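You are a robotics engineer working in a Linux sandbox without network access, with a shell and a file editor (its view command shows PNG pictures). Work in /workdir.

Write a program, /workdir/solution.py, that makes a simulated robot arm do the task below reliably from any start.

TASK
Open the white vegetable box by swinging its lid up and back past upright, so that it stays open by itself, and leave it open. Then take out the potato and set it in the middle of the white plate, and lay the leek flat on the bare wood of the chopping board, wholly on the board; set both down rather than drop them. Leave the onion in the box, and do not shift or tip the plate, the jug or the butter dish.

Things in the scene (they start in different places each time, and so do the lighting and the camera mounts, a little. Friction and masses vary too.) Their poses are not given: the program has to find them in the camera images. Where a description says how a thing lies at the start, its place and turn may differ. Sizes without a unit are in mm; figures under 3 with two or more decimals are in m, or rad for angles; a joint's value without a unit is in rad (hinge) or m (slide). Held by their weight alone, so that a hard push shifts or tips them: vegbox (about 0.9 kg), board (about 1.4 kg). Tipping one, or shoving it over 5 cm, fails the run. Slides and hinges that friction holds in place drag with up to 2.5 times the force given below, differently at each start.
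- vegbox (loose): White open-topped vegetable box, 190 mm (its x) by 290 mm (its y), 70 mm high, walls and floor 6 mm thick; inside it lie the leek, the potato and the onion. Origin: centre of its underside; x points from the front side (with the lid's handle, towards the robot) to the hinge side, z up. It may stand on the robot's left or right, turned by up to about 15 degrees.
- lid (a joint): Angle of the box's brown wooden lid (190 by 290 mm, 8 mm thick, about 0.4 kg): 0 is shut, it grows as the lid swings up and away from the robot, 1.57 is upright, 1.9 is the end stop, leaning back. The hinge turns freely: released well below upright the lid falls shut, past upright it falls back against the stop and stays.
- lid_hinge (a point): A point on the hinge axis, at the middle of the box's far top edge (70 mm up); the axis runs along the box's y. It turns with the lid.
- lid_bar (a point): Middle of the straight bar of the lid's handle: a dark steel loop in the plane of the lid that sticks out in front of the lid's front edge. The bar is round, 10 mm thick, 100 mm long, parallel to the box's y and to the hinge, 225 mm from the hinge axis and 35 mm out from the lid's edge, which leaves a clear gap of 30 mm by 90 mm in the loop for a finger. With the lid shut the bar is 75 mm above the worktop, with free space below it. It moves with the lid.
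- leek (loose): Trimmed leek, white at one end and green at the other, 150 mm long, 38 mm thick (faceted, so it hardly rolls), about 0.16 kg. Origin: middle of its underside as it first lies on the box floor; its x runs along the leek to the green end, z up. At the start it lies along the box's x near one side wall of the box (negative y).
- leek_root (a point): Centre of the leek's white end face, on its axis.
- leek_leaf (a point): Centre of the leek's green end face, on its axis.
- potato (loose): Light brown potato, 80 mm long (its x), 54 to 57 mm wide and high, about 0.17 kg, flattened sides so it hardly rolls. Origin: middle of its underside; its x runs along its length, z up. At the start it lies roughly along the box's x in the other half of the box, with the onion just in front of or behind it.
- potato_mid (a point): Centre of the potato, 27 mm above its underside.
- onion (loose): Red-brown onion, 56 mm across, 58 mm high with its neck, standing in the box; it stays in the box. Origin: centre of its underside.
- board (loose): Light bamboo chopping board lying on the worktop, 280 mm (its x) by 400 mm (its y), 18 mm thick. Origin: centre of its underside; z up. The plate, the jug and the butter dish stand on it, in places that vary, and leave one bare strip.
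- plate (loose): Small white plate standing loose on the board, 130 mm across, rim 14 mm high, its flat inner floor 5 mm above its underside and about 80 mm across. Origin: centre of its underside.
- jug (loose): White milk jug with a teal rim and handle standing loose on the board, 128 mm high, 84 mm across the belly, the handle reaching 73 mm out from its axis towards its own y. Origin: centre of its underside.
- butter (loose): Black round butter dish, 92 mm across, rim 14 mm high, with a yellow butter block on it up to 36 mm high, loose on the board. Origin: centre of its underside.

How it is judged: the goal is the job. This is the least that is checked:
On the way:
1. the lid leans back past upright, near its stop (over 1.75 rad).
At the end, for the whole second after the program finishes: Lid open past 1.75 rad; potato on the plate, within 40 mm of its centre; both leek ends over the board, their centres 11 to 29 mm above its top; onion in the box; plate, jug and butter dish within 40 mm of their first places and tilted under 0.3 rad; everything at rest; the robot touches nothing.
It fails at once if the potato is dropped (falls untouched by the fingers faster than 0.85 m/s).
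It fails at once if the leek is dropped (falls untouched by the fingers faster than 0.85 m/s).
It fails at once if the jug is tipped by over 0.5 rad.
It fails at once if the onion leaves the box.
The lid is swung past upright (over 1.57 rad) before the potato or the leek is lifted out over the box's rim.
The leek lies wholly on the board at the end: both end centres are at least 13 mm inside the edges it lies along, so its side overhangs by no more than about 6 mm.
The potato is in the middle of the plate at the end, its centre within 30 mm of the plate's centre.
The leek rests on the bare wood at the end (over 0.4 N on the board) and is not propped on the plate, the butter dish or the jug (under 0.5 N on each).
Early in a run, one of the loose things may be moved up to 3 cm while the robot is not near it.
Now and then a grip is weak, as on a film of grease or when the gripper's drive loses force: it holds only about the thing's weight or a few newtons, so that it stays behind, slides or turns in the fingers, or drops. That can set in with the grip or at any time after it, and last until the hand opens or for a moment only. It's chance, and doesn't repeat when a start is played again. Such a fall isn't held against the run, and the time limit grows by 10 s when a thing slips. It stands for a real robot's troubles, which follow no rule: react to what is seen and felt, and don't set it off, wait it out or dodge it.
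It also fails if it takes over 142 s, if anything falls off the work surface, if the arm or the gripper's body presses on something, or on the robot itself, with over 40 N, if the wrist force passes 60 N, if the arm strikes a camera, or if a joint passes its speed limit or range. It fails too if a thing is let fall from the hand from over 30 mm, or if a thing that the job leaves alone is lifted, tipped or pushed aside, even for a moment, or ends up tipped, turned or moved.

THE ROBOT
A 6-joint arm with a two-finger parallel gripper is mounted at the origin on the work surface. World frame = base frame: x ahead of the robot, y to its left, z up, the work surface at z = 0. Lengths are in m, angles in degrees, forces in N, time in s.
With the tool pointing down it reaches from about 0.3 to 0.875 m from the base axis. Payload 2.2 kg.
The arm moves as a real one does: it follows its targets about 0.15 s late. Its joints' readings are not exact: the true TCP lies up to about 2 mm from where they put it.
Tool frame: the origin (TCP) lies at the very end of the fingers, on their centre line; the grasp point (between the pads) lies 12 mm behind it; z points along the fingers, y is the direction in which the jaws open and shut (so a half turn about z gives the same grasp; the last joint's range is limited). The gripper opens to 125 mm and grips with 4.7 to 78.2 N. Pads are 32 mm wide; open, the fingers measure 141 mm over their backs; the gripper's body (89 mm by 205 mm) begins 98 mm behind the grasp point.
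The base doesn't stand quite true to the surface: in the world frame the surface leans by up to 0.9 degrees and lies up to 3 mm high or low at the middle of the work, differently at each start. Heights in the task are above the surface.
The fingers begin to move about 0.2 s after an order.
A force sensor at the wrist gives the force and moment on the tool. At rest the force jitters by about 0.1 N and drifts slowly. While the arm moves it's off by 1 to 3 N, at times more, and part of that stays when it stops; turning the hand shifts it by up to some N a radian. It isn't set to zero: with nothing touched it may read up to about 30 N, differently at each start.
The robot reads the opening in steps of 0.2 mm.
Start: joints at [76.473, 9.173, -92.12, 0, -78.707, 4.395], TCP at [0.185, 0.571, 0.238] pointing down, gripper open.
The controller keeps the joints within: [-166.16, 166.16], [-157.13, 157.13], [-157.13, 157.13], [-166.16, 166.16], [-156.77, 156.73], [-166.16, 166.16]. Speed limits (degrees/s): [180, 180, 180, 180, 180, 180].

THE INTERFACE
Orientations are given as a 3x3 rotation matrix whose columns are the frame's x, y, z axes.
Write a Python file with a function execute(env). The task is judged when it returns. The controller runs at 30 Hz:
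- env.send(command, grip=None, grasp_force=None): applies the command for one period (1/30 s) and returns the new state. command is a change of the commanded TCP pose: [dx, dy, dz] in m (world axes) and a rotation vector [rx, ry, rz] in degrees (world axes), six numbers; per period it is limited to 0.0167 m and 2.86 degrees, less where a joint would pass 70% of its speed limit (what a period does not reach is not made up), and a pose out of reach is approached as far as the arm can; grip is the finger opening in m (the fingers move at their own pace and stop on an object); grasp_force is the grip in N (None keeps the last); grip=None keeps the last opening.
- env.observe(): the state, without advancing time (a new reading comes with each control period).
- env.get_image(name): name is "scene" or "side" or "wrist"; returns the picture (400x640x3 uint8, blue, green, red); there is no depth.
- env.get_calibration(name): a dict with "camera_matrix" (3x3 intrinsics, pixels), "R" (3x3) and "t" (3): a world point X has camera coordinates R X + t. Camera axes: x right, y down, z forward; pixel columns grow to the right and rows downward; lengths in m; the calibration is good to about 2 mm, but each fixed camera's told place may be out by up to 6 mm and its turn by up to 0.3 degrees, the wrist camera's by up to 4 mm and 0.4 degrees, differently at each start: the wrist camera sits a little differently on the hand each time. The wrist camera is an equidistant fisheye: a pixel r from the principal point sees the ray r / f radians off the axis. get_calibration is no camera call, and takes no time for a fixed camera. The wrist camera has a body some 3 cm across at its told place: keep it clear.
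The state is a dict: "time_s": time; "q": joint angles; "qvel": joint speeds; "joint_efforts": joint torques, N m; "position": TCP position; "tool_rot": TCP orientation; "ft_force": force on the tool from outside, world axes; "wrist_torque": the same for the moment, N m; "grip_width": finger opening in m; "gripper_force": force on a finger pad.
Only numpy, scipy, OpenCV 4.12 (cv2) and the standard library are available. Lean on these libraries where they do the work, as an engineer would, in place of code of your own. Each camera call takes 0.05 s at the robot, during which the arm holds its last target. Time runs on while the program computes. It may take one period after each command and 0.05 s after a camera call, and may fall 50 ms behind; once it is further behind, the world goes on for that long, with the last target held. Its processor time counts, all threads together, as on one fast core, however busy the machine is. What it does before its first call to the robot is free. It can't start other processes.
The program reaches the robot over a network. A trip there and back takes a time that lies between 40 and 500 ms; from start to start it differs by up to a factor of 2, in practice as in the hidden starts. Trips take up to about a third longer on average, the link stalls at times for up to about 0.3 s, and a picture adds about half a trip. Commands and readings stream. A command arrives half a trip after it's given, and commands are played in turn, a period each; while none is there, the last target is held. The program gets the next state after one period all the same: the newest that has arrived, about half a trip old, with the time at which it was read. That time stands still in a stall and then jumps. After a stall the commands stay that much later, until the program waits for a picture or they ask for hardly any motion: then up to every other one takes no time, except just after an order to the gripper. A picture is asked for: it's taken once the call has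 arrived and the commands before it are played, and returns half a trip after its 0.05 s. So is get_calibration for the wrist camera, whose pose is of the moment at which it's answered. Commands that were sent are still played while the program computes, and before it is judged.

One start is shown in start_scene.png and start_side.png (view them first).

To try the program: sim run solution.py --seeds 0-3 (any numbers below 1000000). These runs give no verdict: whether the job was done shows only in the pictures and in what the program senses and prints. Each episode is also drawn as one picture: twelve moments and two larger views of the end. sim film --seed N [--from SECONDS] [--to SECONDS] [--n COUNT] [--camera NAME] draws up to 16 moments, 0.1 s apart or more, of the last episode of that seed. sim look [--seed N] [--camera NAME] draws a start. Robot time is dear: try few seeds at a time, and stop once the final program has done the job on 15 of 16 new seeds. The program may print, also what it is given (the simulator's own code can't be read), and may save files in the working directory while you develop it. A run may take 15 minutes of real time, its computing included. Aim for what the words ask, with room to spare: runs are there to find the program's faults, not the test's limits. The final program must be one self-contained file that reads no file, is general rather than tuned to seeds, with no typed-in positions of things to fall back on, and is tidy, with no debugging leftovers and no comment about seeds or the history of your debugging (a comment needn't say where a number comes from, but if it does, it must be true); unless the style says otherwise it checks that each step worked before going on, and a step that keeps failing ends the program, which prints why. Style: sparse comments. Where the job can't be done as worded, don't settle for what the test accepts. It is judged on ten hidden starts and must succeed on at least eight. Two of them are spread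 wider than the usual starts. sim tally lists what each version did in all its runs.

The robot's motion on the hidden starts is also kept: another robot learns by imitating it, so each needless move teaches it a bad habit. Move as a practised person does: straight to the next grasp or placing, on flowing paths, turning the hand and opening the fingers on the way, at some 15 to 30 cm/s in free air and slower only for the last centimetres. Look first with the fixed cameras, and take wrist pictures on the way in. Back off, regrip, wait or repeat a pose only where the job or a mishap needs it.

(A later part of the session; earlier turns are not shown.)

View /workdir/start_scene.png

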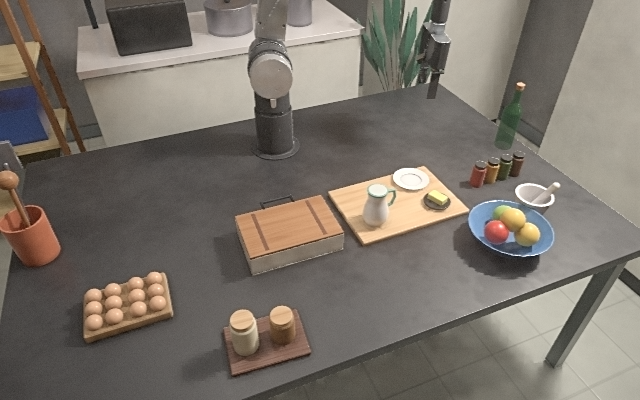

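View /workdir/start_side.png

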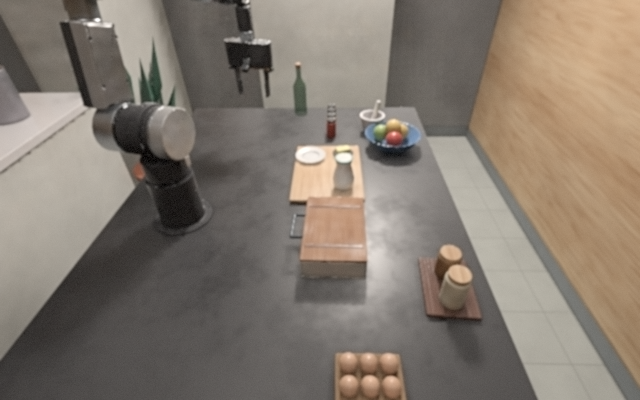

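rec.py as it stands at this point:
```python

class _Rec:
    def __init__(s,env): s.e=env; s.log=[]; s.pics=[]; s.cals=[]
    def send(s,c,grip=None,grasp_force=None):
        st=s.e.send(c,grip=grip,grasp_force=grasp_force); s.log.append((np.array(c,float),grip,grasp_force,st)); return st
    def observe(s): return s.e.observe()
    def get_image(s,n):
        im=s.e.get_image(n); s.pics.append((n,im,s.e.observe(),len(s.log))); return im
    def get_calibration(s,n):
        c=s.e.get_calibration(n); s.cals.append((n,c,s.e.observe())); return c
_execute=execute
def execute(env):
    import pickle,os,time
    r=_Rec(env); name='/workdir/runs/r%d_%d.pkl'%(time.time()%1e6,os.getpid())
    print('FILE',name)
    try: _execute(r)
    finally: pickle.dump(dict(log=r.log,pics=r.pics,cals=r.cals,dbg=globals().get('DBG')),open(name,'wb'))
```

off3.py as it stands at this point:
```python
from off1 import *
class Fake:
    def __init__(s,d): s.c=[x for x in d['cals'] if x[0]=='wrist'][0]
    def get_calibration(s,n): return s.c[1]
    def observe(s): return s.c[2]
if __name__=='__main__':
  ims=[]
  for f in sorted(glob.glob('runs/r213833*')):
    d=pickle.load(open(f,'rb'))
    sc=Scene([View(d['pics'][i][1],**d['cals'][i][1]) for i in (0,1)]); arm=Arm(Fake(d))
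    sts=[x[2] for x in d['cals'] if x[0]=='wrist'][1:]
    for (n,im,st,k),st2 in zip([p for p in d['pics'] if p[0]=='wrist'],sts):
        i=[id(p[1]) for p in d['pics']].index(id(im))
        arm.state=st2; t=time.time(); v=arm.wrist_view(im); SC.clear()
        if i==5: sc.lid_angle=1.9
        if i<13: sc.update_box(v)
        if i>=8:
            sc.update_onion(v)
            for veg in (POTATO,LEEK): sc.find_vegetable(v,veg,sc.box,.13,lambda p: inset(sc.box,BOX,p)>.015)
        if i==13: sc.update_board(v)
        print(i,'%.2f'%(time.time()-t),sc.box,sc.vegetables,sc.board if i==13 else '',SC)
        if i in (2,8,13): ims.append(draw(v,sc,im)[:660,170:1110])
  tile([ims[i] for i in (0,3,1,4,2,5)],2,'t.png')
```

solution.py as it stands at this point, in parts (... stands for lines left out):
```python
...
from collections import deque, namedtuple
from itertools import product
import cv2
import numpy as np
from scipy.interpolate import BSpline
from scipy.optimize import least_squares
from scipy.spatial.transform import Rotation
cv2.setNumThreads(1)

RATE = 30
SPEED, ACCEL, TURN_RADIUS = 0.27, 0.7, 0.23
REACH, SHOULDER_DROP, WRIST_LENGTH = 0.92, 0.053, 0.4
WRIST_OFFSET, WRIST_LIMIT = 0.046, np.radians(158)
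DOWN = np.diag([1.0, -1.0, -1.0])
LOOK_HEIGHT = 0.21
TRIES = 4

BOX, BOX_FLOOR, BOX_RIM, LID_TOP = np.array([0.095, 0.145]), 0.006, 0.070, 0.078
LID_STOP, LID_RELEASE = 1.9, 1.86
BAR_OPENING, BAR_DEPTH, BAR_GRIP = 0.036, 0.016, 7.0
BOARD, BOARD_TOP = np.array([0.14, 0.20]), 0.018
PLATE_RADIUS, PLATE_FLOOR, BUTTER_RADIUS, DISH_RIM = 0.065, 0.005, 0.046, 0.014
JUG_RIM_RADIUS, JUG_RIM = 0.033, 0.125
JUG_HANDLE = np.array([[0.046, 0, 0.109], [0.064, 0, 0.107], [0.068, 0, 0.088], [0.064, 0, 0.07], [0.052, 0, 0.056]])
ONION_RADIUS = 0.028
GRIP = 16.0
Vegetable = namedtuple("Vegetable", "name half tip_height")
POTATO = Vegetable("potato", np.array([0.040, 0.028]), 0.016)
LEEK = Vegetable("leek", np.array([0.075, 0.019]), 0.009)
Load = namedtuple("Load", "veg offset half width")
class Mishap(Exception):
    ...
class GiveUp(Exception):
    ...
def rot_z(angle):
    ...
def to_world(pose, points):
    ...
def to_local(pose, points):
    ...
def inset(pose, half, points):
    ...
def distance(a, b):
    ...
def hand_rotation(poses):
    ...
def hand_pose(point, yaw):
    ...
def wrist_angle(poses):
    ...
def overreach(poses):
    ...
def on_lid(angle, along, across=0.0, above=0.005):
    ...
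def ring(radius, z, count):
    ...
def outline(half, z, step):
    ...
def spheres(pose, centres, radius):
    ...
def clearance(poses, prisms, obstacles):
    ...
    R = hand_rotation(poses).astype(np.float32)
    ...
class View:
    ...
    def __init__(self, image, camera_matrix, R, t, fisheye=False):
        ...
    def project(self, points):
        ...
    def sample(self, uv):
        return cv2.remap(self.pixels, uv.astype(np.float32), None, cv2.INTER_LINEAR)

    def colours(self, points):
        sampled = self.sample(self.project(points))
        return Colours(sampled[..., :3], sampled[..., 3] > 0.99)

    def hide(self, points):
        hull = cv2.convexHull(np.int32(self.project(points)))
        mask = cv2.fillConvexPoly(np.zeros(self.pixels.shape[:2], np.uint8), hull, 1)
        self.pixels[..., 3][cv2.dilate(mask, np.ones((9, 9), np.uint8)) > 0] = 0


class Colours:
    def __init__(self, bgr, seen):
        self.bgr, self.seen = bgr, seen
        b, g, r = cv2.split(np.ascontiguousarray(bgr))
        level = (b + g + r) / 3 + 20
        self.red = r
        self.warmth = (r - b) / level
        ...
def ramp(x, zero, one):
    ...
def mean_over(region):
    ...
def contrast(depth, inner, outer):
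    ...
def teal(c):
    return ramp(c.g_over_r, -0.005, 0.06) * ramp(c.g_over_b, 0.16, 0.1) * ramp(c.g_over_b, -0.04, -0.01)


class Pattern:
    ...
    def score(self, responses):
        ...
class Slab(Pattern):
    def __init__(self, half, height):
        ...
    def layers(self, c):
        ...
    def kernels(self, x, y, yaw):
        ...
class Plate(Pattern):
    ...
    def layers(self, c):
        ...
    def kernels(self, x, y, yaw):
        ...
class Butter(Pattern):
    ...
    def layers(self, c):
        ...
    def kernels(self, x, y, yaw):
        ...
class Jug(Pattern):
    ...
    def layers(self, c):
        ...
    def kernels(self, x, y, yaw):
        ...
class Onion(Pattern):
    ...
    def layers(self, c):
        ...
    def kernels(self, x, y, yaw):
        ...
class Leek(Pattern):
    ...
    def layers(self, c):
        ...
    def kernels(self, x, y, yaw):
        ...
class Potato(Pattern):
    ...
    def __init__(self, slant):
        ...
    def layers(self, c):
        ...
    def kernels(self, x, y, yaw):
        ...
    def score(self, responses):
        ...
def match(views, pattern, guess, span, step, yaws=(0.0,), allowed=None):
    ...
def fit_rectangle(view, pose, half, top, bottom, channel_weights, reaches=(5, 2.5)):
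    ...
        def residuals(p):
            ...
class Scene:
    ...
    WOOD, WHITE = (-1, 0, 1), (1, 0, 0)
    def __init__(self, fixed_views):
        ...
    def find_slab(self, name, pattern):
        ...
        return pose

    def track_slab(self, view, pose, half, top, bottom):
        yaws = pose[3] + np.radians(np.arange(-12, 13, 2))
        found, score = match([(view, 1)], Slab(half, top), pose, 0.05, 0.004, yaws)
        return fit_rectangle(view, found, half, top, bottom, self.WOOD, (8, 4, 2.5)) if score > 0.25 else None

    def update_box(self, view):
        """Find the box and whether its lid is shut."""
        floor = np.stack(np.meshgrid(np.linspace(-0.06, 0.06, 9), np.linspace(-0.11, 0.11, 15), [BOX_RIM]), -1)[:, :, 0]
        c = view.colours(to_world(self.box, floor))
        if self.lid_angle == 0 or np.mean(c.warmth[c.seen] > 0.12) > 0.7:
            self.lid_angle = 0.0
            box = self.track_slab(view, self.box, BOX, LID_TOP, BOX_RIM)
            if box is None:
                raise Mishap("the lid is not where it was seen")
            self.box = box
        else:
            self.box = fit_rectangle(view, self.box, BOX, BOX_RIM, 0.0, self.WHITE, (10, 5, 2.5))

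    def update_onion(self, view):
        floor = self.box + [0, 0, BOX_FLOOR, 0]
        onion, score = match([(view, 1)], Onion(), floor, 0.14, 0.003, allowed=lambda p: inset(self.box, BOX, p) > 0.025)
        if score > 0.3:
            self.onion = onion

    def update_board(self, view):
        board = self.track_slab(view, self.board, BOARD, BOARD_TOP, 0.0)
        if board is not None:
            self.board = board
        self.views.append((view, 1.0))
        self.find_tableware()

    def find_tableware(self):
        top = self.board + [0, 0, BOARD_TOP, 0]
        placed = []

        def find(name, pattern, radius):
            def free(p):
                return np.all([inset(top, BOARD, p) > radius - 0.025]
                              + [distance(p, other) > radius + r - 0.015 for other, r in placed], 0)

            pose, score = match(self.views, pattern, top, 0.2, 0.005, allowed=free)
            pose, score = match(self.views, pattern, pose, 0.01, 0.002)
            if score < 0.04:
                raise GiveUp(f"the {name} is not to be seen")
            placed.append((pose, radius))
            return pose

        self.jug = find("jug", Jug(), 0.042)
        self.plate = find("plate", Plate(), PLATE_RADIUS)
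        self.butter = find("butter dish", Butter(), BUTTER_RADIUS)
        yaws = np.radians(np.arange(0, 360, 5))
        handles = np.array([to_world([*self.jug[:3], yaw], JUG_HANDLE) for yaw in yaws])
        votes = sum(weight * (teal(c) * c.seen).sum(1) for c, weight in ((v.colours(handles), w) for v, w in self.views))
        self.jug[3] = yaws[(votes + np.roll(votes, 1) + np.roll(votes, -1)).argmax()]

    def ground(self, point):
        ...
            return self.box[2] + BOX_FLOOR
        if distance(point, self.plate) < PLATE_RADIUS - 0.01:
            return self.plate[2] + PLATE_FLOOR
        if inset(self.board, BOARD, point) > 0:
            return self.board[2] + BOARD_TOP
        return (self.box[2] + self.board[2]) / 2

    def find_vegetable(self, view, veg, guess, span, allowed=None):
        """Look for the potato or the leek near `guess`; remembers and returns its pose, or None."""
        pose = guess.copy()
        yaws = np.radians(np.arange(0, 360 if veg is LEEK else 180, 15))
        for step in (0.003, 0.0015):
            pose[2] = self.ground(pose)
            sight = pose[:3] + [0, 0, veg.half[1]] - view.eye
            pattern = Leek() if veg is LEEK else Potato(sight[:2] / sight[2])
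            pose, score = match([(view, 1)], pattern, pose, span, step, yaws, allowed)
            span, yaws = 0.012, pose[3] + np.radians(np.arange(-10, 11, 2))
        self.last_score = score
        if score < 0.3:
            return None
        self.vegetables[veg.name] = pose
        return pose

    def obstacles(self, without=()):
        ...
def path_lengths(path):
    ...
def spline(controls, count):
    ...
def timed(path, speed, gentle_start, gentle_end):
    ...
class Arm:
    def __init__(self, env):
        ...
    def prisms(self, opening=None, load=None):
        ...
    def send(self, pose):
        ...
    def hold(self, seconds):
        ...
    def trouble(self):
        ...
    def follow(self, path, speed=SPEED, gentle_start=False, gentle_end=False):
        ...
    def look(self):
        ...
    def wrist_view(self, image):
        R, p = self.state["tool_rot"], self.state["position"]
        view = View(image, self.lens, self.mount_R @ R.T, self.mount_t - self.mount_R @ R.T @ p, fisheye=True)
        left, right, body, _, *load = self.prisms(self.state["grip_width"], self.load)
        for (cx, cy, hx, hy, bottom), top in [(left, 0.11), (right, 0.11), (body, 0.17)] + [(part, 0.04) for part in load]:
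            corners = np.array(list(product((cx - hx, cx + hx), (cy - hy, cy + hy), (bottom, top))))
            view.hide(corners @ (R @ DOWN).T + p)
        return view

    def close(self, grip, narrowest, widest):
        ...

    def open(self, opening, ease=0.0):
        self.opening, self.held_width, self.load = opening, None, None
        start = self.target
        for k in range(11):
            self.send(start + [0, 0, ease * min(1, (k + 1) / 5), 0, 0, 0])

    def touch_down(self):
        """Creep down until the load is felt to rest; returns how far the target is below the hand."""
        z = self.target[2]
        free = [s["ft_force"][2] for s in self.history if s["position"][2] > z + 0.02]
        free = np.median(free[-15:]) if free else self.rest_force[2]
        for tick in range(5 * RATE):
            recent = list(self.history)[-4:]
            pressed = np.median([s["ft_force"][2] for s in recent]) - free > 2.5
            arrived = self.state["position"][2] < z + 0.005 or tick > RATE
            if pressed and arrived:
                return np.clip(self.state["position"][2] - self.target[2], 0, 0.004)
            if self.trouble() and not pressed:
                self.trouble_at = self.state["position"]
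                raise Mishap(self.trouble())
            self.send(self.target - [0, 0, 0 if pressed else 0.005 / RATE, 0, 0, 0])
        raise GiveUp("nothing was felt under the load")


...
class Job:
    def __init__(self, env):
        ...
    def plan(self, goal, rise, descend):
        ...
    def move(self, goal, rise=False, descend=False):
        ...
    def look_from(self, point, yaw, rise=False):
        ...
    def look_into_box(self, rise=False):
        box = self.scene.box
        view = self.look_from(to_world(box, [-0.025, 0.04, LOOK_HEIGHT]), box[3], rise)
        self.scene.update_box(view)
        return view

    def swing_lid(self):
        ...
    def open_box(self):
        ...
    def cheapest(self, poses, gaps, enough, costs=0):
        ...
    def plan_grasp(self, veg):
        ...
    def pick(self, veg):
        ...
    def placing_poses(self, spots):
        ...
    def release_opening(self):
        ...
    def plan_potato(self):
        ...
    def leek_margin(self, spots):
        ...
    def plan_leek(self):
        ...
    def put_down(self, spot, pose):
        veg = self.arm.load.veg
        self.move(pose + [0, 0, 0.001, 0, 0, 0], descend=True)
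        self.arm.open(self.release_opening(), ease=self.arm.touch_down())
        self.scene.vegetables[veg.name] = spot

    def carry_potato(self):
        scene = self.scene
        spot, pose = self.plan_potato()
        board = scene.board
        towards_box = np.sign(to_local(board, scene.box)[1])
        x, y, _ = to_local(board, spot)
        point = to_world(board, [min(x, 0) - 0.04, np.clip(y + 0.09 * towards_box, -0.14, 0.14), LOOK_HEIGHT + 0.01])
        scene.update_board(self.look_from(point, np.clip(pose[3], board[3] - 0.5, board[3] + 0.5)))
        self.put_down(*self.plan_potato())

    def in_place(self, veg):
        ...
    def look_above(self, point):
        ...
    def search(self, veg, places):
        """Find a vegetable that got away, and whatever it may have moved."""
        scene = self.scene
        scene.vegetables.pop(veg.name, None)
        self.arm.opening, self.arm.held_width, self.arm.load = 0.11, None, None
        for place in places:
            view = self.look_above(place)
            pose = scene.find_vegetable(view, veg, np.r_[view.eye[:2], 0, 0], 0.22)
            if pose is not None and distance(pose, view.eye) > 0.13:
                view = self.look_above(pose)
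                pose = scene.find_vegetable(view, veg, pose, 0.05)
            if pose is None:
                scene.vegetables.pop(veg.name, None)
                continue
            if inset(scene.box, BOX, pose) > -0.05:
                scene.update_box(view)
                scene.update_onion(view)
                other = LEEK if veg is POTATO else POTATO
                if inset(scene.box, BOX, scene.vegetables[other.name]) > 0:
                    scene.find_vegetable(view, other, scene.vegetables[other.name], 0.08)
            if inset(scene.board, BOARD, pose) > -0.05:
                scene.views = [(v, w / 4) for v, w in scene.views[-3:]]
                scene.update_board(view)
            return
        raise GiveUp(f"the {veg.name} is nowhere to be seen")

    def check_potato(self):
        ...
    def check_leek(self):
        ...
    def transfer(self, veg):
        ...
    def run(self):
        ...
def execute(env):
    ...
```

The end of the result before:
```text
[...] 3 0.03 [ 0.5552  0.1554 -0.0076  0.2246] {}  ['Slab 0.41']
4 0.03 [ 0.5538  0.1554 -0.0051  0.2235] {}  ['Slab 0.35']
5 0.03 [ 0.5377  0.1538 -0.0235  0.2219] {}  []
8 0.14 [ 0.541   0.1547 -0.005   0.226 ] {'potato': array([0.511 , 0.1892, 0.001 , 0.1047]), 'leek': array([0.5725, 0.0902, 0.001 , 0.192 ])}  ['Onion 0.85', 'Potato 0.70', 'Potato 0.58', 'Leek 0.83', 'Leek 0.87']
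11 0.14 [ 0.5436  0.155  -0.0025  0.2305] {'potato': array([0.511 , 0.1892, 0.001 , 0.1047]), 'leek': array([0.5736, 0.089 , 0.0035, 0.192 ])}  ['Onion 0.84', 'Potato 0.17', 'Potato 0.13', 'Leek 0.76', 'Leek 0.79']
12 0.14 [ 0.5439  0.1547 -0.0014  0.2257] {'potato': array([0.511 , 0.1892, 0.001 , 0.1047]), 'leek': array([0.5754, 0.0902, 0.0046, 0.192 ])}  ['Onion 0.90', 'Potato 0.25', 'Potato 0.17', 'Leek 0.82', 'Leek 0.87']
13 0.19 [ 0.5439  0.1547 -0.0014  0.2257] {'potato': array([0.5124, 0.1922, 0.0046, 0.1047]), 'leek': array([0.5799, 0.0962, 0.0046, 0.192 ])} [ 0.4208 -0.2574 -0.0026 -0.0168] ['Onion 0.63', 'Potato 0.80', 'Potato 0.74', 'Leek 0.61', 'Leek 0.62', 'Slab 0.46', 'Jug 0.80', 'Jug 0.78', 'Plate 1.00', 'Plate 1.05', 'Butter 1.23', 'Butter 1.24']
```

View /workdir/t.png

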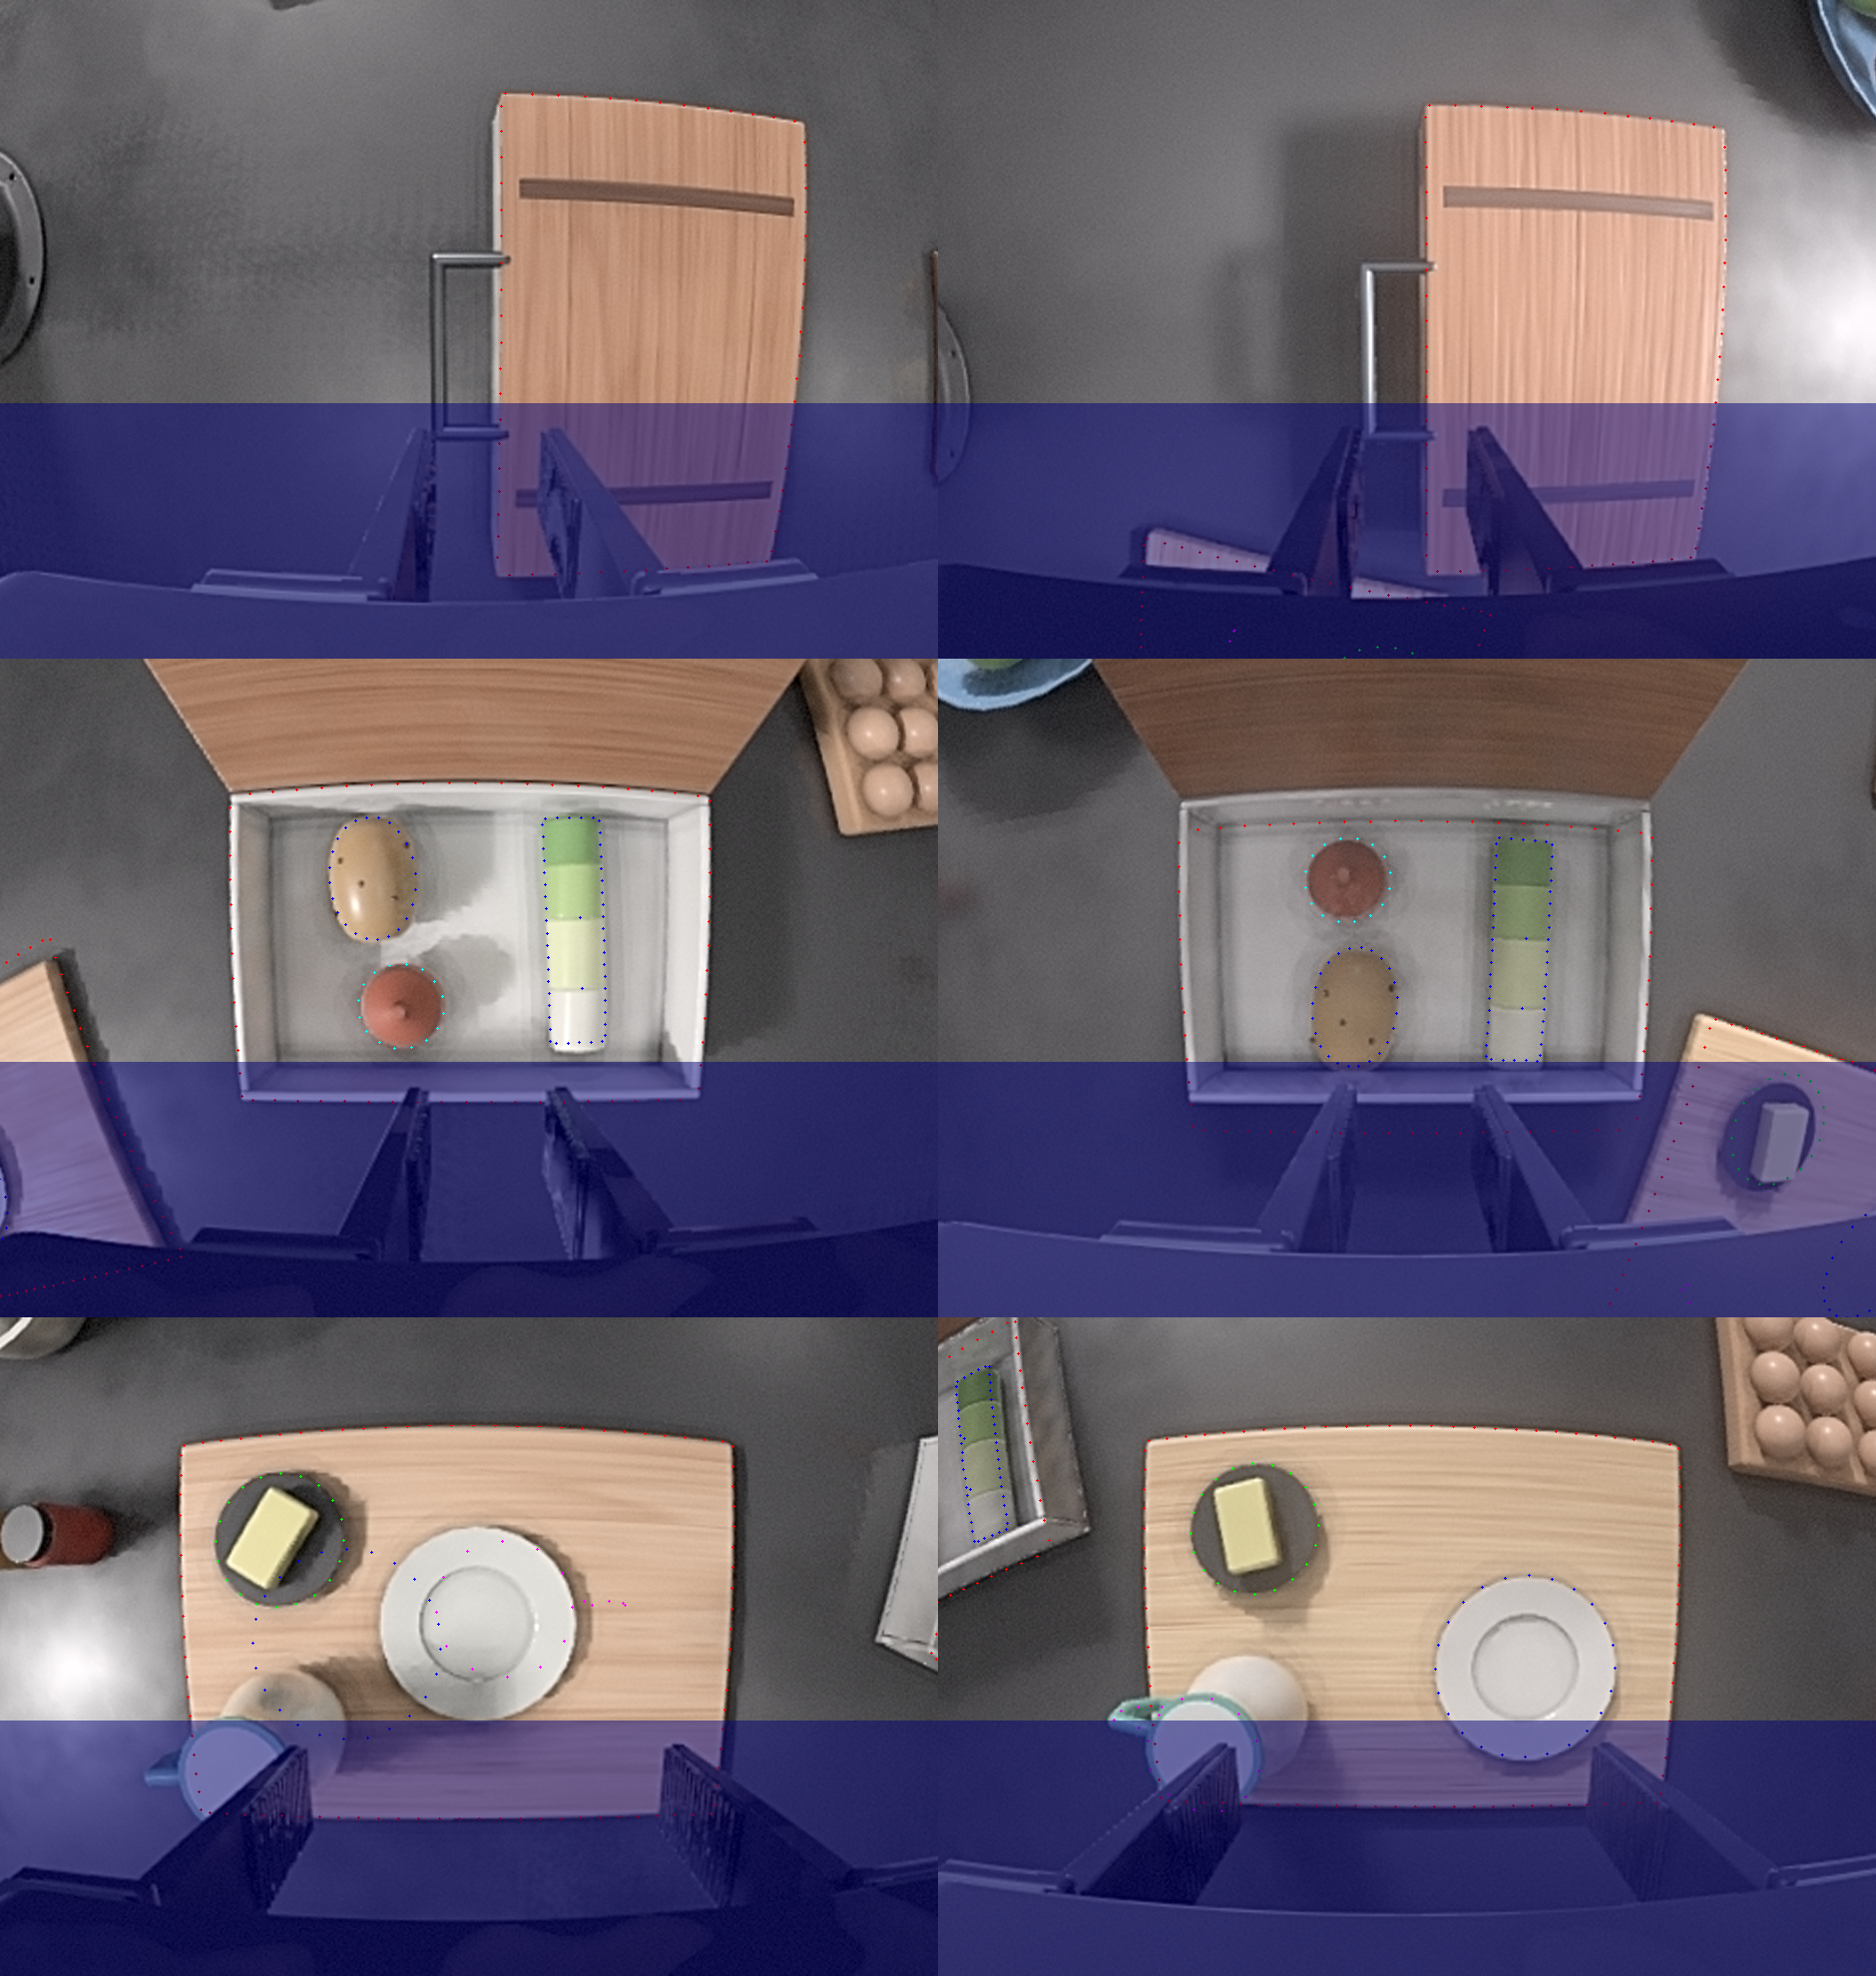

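```bash
cd /workdir; cat > off4.py <<'E'
from off3 import *
ims=[]
for f in sorted(glob.glob('runs/r213833*')):
    d=pickle.load(open(f,'rb')); arm=Arm(Fake(d))
    for i in (2,8,11):
        n,im,st,k=d['pics'][i]; v=View(im,arm.lens,arm.mount_R,arm.mount_t,True)
        w=st['grip_width']/2
        P=np.array([[x,s*(w+t),z] for s in(-1,1) for x in (-.016,.016) for t in (0,.008) for z in (0,-.025,-.05)])
        big=cv2.resize(cv2.convertScaleAbs(im,alpha=1.6),None,fx=4,fy=4,interpolation=cv2.INTER_CUBIC)
        for u in v.project(P): cv2.circle(big,tuple(np.int32(u*4+2).tolist()),2,(0,0,255),-1)
        ims.append(big[800:1240,880:1800])
tile([ims[i] for i in (0,3,1,4,2,5)],2,'t.png')
E
python3 off4.py
```

View /workdir/t.png

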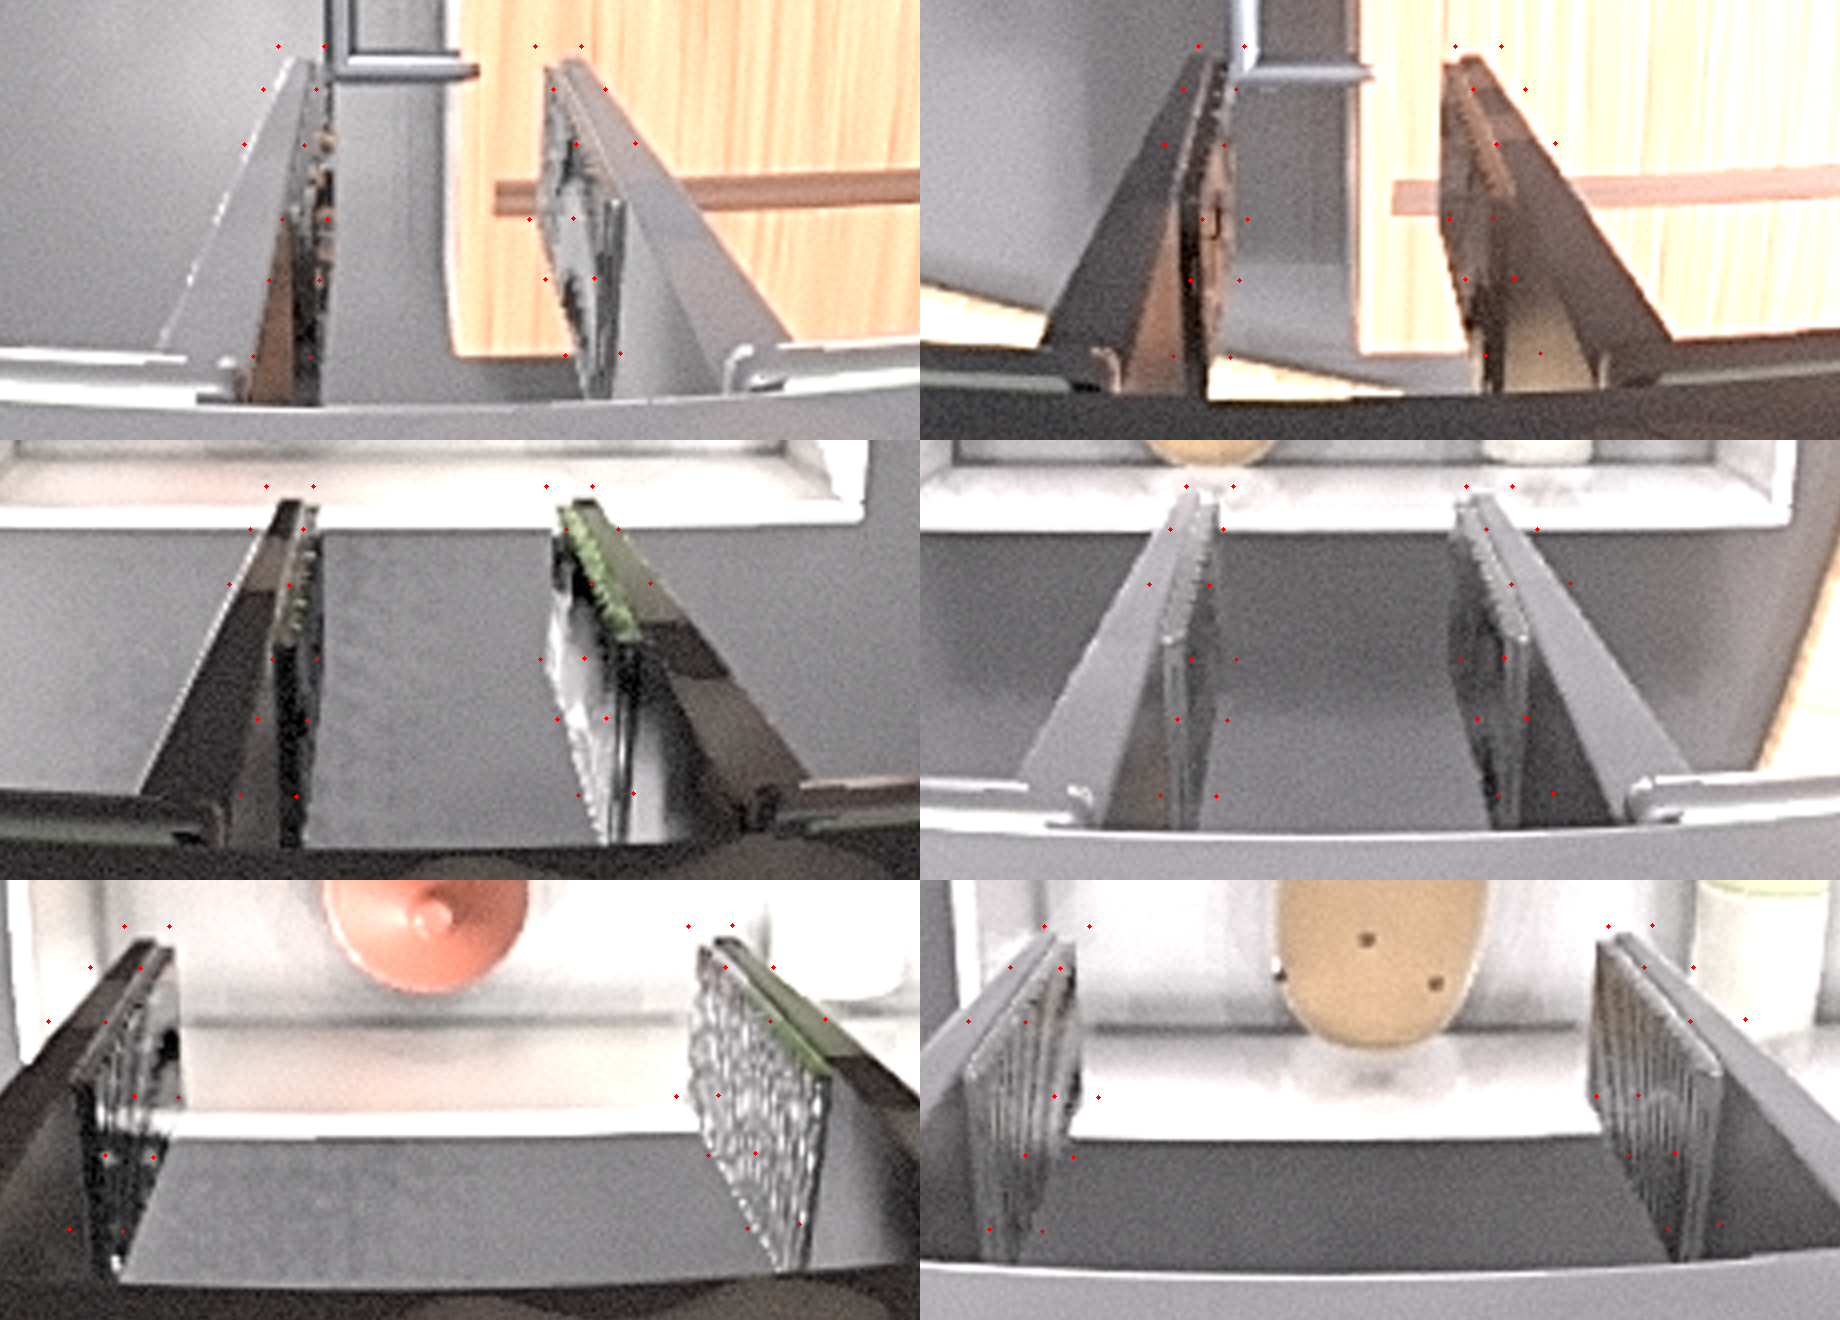

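```bash
cd /workdir; python3 - <<'E'
s=open('solution.py').read()
def rep(a,b):
    global s
    assert s.count(a)==1,(a,s.count(a)); s=s.replace(a,b)
a=s.index('    def hide(self'); b=s.index('class Colours')
s=s[:a]+'''    def hide(self, polygon):
        mask = cv2.fillPoly(np.zeros(self.pixels.shape[:2], np.uint8), [np.int32(polygon)], 1)
        self.pixels[..., 3][cv2.dilate(mask, np.ones((9, 9), np.uint8)) > 0] = 0


'''+s[b:]
rep('''        left, right, body, _, *load = self.prisms(self.state["grip_width"], self.load)
        for (cx, cy, hx, hy, bottom), top in [(left, 0.11), (right, 0.11), (body, 0.17)] + [(part, 0.04) for part in load]:
            corners = np.array(list(product((cx - hx, cx + hx), (cy - hy, cy + hy), (bottom, top))))
            view.hide(corners @ (R @ DOWN).T + p)
''','''        view.hide(GRIPPER_IN_PICTURE)
        left, right, _, _, *load = self.prisms(self.state["grip_width"], self.load)
        for (cx, cy, hx, hy, bottom), top in [(left, 0.11), (right, 0.11)] + [(part, 0.035) for part in load]:
            corners = np.array(list(product((cx - hx, cx + hx), (cy - hy, cy + hy), (bottom, top))))
            view.hide(cv2.convexHull(np.int32(view.project(corners @ (R @ DOWN).T + p))))
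''')
rep('LOOK_HEIGHT = 0.21\n','GRIPPER_IN_PICTURE = [(0, 342), (85, 274), (330, 288), (575, 268), (640, 304), (640, 400), (0, 400)]\nLOOK_HEIGHT = 0.21\n')
rep('''        self.jug = find("jug", Jug(), 0.042)
''','')
rep('''BUTTER_RADIUS)
        yaws''','''BUTTER_RADIUS)
        self.jug = find("jug", Jug(), 0.042)
        yaws''')
rep('''    return ramp(c.g_over_r, -0.005, 0.06) * ramp(c.g_over_b, 0.16, 0.1) * ramp(c.g_over_b, -0.04, -0.01)''',
'''    return np.interp(c.g_over_r, (-0.005, 0.05, 0.15), (0, 0.7, 1.6)) * np.interp(c.g_over_b, (-0.04, -0.01, 0.1, 0.16), (0, 1, 1, 0))''')
open('solution.py','w').write(s)
E
sed -i 's/if i==5: sc.lid_angle=1.9/if i==5: sc.lid_angle=1.9; continue/' off3.py; python3 off3.py; python3 off1.py | grep -v Slab | cut -c60-
cat > rec.py <<'E'

import pickle as _pk, os as _os, time as _tm, copy as _cp
np.set_printoptions(precision=4,suppress=True,linewidth=200)
DBG=[]
class _Rec:
    def __init__(s,env): s.e=env; s.log=[]; s.pics=[]; s.cals=[]
    def send(s,c,grip=None,grasp_force=None):
        st=s.e.send(c,grip=grip,grasp_force=grasp_force); s.log.append((np.array(c,float),grip,grasp_force,st)); return st
    def observe(s): return s.e.observe()
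    def get_image(s,n):
        im=s.e.get_image(n); s.pics.append((n,im,s.e.observe(),len(s.log))); return im
    def get_calibration(s,n):
        c=s.e.get_calibration(n); s.cals.append((n,c,s.e.observe())); return c
_R=[None]
def _now(): return _R[0].e.observe()['time_s']
def _wrap(cls,name,fmt):
    f=getattr(cls,name)
    def g(self,*a,**k):
        r=f(self,*a,**k); print('%5.1f'%_now(),name,fmt(self,r,a)); return r
    setattr(cls,name,g)
_wrap(Scene,'update_box',lambda s,r,a:(s.box,s.lid_angle))
_wrap(Scene,'update_board',lambda s,r,a:(s.board,to_local(s.board,np.array([s.jug,s.plate,s.butter]))[:,:2].ravel().round(3),round(np.degrees(s.jug[3]))))
_wrap(Scene,'find_vegetable',lambda s,r,a:(a[1].name,r,'d_guess %.4f'%(distance(r,a[2]) if r is not None else -1),_SC[-1]))
_wrap(Arm,'close',lambda s,r,a:(round(s.held_width,4),(s.state['ft_force']-s.rest_force).round(1),s.target))
_wrap(Arm,'touch_down',lambda s,r,a:(round(r,4),(s.state['ft_force']-s.rest_force).round(1),s.state['position'],s.target))
_wrap(Job,'plan_leek',lambda s,r,a:(to_local(s.scene.board,r[0]),r[0][3]-s.scene.board[3],r[1],'gap %.4f edge %.4f'%(clearance(r[1][None],s.arm.prisms(s.release_opening(),s.arm.load),s.scene.obstacles())[0],s.leek_margin(r[0]))))
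_SC=[]; _m=match
def match(v,p,*a,**k):
    r=_m(v,p,*a,**k); _SC.append('%s %.2f'%(type(p).__name__,r[1])); return r
_look=Arm.look
def _look2(s):
    v=_look(s); DBG.append(dict(load=None if s.load is None else (s.load.veg.name,)+tuple(s.load[1:]),state=s.state)); return v
Arm.look=_look2
_execute=execute
def execute(env):
    r=_R[0]=_Rec(env); name='/workdir/runs/r%d_%d.pkl'%(_tm.time()%1e6,_os.getpid())
    print('FILE',name)
    try: _execute(r)
    finally:
        print([x for x in _SC if x[:4] not in('Pota','Leek')])
        _pk.dump(dict(log=r.log,pics=r.pics,cals=r.cals,dbg=DBG),open(name,'wb'))
E
cat solution.py rec.py > dev.py; sim run dev.py --seeds 0-1
```

```text
2 0.03 [ 0.5127 -0.2085 -0.0008 -0.2417] {}  ['Slab 0.71']
3 0.04 [ 0.513  -0.2065 -0.0021 -0.2421] {}  ['Slab 0.53']
4 0.04 [ 0.5152 -0.2071 -0.0002 -0.2409] {}  ['Slab 0.48']
8 0.15 [ 0.5204 -0.2061 -0.0016 -0.2394] {'potato': array([ 0.5759, -0.1551,  0.0044,  2.9845]), 'leek': array([ 0.5114, -0.2751,  0.0044,  6.0912])}  ['Onion 0.93', 'Potato 0.76', 'Potato 0.65', 'Leek 0.81', 'Leek 0.84']
11 0.15 [ 0.5224 -0.2066  0.     -0.2386] {'potato': array([ 0.5764, -0.1556,  0.006 ,  3.0543]), 'leek': array([ 0.5134, -0.2756,  0.006 ,  6.0912])}  ['Onion 0.92', 'Potato 0.78', 'Potato 0.68', 'Leek 0.75', 'Leek 0.78']
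12 0.12 [ 0.5214 -0.2077  0.0023 -0.2385] {'potato': array([ 0.5769, -0.1552,  0.0083, -0.1047]), 'leek': array([ 0.5124, -0.2767,  0.0083,  6.0912])}  ['Onion 0.86', 'Potato 0.65', 'Potato 0.61', 'Leek 0.82', 'Leek 0.86']
13 0.19 [ 0.5214 -0.2077  0.0023 -0.2385] {'potato': array([ 0.5784, -0.1552,  0.0083,  3.0543]), 'leek': array([ 0.5169, -0.2512,  0.0083,  6.0912])} [0.4521 0.3107 0.0037 0.0465] ['Onion 0.62', 'Potato 0.71', 'Potato 0.65', 'Leek 0.52', 'Leek 0.54', 'Slab 0.67', 'Plate 1.13', 'Plate 1.13', 'Butter 1.00', 'Butter 1.03', 'Jug 0.68', 'Jug 0.68']
2 0.03 [ 0.5556  0.153  -0.003   0.2256] {}  ['Slab 0.66']
3 0.03 [ 0.5552  0.1554 -0.0075  0.225 ] {}  ['Slab 0.49']
4 0.03 [ 0.5541  0.1555 -0.0052  0.2258] {}  ['Slab 0.43']
8 0.15 [ 0.5605  0.1592 -0.0047  0.23  ] {'potato': array([0.511 , 0.1892, 0.0013, 0.0698]), 'leek': array([0.5725, 0.0902, 0.0013, 0.192 ])}  ['Onion 0.85', 'Potato 0.80', 'Potato 0.67', 'Leek 0.83', 'Leek 0.87']
11 0.17 [ 0.5625  0.1594 -0.0016  0.2251] {'potato': array([0.51  , 0.1879, 0.0044, 0.1047]), 'leek': array([0.573 , 0.0889, 0.0044, 0.192 ])}  ['Onion 0.84', 'Potato 0.74', 'Potato 0.67', 'Leek 0.80', 'Leek 0.82']
12 0.16 [ 0.5626  0.1589 -0.0009  0.2303] {'potato': array([0.5101, 0.1889, 0.0051, 0.1745]), 'leek': array([0.5731, 0.0899, 0.0051, 0.192 ])}  ['Onion 0.88', 'Potato 0.78', 'Potato 0.70', 'Leek 0.85', 'Leek 0.89']
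13 0.22 [ 0.5626  0.1589 -0.0009  0.2303] {'potato': array([0.5131, 0.1919, 0.0051, 0.1047]), 'leek': array([0.5791, 0.0959, 0.0051, 0.1571])} [ 0.4206 -0.2575 -0.0022 -0.0168] ['Onion 0.65', 'Potato 0.81', 'Potato 0.73', 'Leek 0.61', 'Leek 0.62', 'Slab 0.63', 'Plate 1.25', 'Plate 1.25', 'Butter 1.23', 'Butter 1.23', 'Jug 1.33', 'Jug 1.36']
  0.   ] [-0.06   0.125 -0.032 -0.073  0.072  0.115] 75.0
     0.0873] [-0.0915  0.1586 -0.0189  0.0137  0.0479  0.1464] 100.0
 0.     -0.0873] [ 0.0522 -0.0808 -0.0613  0.0127  0.0514  0.135 ] 70.0
-0.0873] [ 0.0567  0.1204 -0.0626  0.0849  0.0715 -0.1062] 70.0
 0.     -0.0873] [-0.0714  0.1273  0.0705  0.1116  0.0637 -0.0968] 100.0
 0.     -0.0873] [ 0.0554 -0.0825 -0.0702  0.022   0.0469  0.1296] 90.0
 0.     -0.0873] [-0.0908  0.1426  0.0631  0.0587  0.0605 -0.0951] 90.0
 0.      0.0873] [-0.0763  0.1372  0.0674  0.0814  0.0549 -0.0951] 100.0
     0.0873] [ 0.0715  0.1293 -0.0617  0.1329  0.0723 -0.0916] 110.0
 0.     -0.0873] [-0.0733  0.1261 -0.0299 -0.0257  0.0487  0.1317] 90.0
.     0.0873] [ 0.0723 -0.0916 -0.0503  0.0556  0.0658  0.1328] 95.0
  0.     -0.0873] [ 0.0679 -0.0874 -0.0732  0.091   0.0703  0.1146] 170.0
  0.     -0.0873] [ 0.0655 -0.0947  0.0707  0.1096 -0.06    0.1122] 90.0
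  0.     -0.0873] [ 0.07   -0.0892  0.0686  0.0763 -0.0624  0.117 ] 150.0
      0.0873] [ 0.0633  0.1149 -0.0389  0.0375  0.0634 -0.1009] 80.0
   0.   ] [-0.063  0.133  0.062  0.068  0.068 -0.098] 70.0
  0.      0.0873] [ 0.0695  0.1294  0.074  -0.0376 -0.0573  0.1134] 95.0
   0.   ] [ 0.05   0.142  0.055 -0.002 -0.074  0.132] 85.0
seed 0: ran (37.54 s, 0.22 s of it while the program computed)
  peaks (forces smoothed over 0.04 s; joint_speed as a share of its limit): {'wrist_N': 26.34, 'joint_speed': 0.39}
  printed:
    FILE /workdir/runs/r214615_5337.pkl
      5.9 update_box (array([ 0.5136, -0.2079, -0.0014, -0.2409]), 0.0)
      8.1 close (0.0098, array([-3.6,  1.7,  5.6]), array([ 0.3873, -0.1769,  0.0576,  1.3299,  0.    ,  0.    ]))
     14.2 update_box (array([ 0.5212, -0.2061, -0.0013, -0.2403]), 1.9)
     14.2 find_vegetable ('potato', array([ 0.5752, -0.1551,  0.0047, -0.1047]), 'd_guess 0.0743', 'Potato 0.68')
     14.2 find_vegetable ('leek', array([ 0.5122, -0.2751,  0.0047,  6.0912]), 'd_guess 0.0696', 'Leek 0.82')
     16.6 close (0.0548, array([-0.2,  0.3,  1.4]), array([ 0.5752, -0.1551,  0.0207, -0.1047, -0.06  ,  0.    ]))
     19.9 update_board (array([0.4518, 0.3088, 0.0042, 0.0445]), array([-0.087,  0.136,  0.004, -0.013,  0.063,  0.122]), 100)
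     22.9 touch_down (np.float64(0.004), array([-2.1, -0.5,  6.9]), array([0.457 , 0.2964, 0.0412]), array([ 0.4568,  0.2958,  0.0369, -0.4136, -0.059 ,  0.0001]))
     25.6 find_vegetable ('potato', array([0.4568, 0.2973, 0.0272, 2.7751]), 'd_guess 0.0015', 'Potato 0.55')
     29.2 close (0.038, array([-0.1,  0.3,  0.9]), array([ 0.5122, -0.2751,  0.0137, -0.192 ,  0.    ,  0.    ]))
     29.2 plan_leek (array([-0.025, -0.145,  0.018]), np.float64(-0.13), array([ 0.4333,  0.1629,  0.0312, -0.0855,  0.    ,  0.    ]), 'gap 0.0297 edge 0.0264')
     33.6 touch_down (np.float64(0.0036), array([-1.3,  0.8,  4.4]), array([0.4339, 0.1624, 0.0293]), array([ 0.4333,  0.1629,  0.0257, -0.0855,  0.    ,  0.    ]))
     36.0 find_vegetable ('leek', array([ 0.4333,  0.1629,  0.0222, -0.1047]), 'd_guess 0.0000', 'Leek 0.88')
    done: lid open, potato on the plate, leek on the board
    ['Slab 0.24', 'Slab 0.20', 'Plate 0.25', 'Plate 0.25', 'Butter 0.20', 'Butter 0.20', 'Jug 0.24', 'Jug 0.24', 'Slab 0.60', 'Onion 0.87', 'Slab 0.55', 'Plate 1.04', 'Plate 1.07', 'Butter 1.00', 'Butter 1.08', 'Jug 0.25', 'Jug 0.25']
seed 1: ran (35.19 s, 0.25 s of it while the program computed)
  peaks (forces smoothed over 0.04 s; joint_speed as a share of its limit): {'wrist_N': 21.96, 'joint_speed': 0.46}
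  printed:
    FILE /workdir/runs/r214615_5338.pkl
      4.7 update_box (array([ 0.5559,  0.1544, -0.0047,  0.2262]), 0.0)
      6.9 close (0.0097, array([0.3, 0.5, 0.4]), array([0.4292, 0.1252, 0.0543, 1.797 , 0.    , 0.    ]))
     12.9 update_box (array([ 0.5569,  0.1594, -0.0035,  0.2233]), 1.9)
     12.9 find_vegetable ('potato', array([0.5059, 0.1879, 0.0025, 0.1745]), 'd_guess 0.0584', 'Potato 0.62')
     13.0 find_vegetable ('leek', array([0.5689, 0.0889, 0.0025, 0.192 ]), 'd_guess 0.0715', 'Leek 0.85')
     15.4 close (0.0544, array([-0.2, -1.2,  0.9]), array([0.5059, 0.1879, 0.0185, 0.1745, 0.    , 0.    ]))
     18.9 update_board (array([ 0.4196, -0.2582, -0.0025, -0.0153]), array([-0.062,  0.117, -0.031, -0.08 ,  0.066,  0.111]), 75)
     21.5 touch_down (np.float64(0.0037), array([-1.4,  1.8,  7.8]), array([ 0.3875, -0.3393,  0.036 ]), array([ 0.3876, -0.3382,  0.0323,  0.1761,  0.0023, -0.0003]))
     24.3 find_vegetable ('potato', array([ 0.3891, -0.3397,  0.0205,  0.1047]), 'd_guess 0.0021', 'Potato 0.64')
     27.6 close (0.038, array([-0.2,  0.2,  0.6]), array([0.5689, 0.0889, 0.0115, 0.192 , 0.    , 0.    ]))
     27.6 plan_leek (array([ 0.095, -0.035,  0.018]), np.float64(1.5707963267948966), array([ 0.5141, -0.2947,  0.0245,  1.5555,  0.    ,  0.    ]), 'gap 0.0265 edge 0.0260')
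     31.4 touch_down (np.float64(0.0038), array([4.5, 1.5, 3.2]), array([ 0.5145, -0.2947,  0.0251]), array([ 0.5141, -0.2947,  0.0213,  1.5555,  0.    ,  0.    ]))
     33.6 find_vegetable ('leek', array([ 0.5141, -0.2962,  0.0155,  1.5708]), 'd_guess 0.0015', 'Leek 0.86')
    done: lid open, potato on the plate, leek on the board
    ['Slab 0.25', 'Slab 0.24', 'Plate 0.38', 'Plate 0.39', 'Butter 0.39', 'Butter 0.38', 'Jug 0.52', 'Jug 0.53', 'Slab 0.55', 'Onion 0.84', 'Slab 0.58', 'Plate 1.00', 'Plate 1.06', 'Butter 1.37', 'Butter 1.51', 'Jug 1.78', 'Jug 1.83']
seed 0 drawn, picture: /workdir/pics/film_22_0.png
seed 1 drawn, picture: /workdir/pics/film_22_1.png
2 run
```

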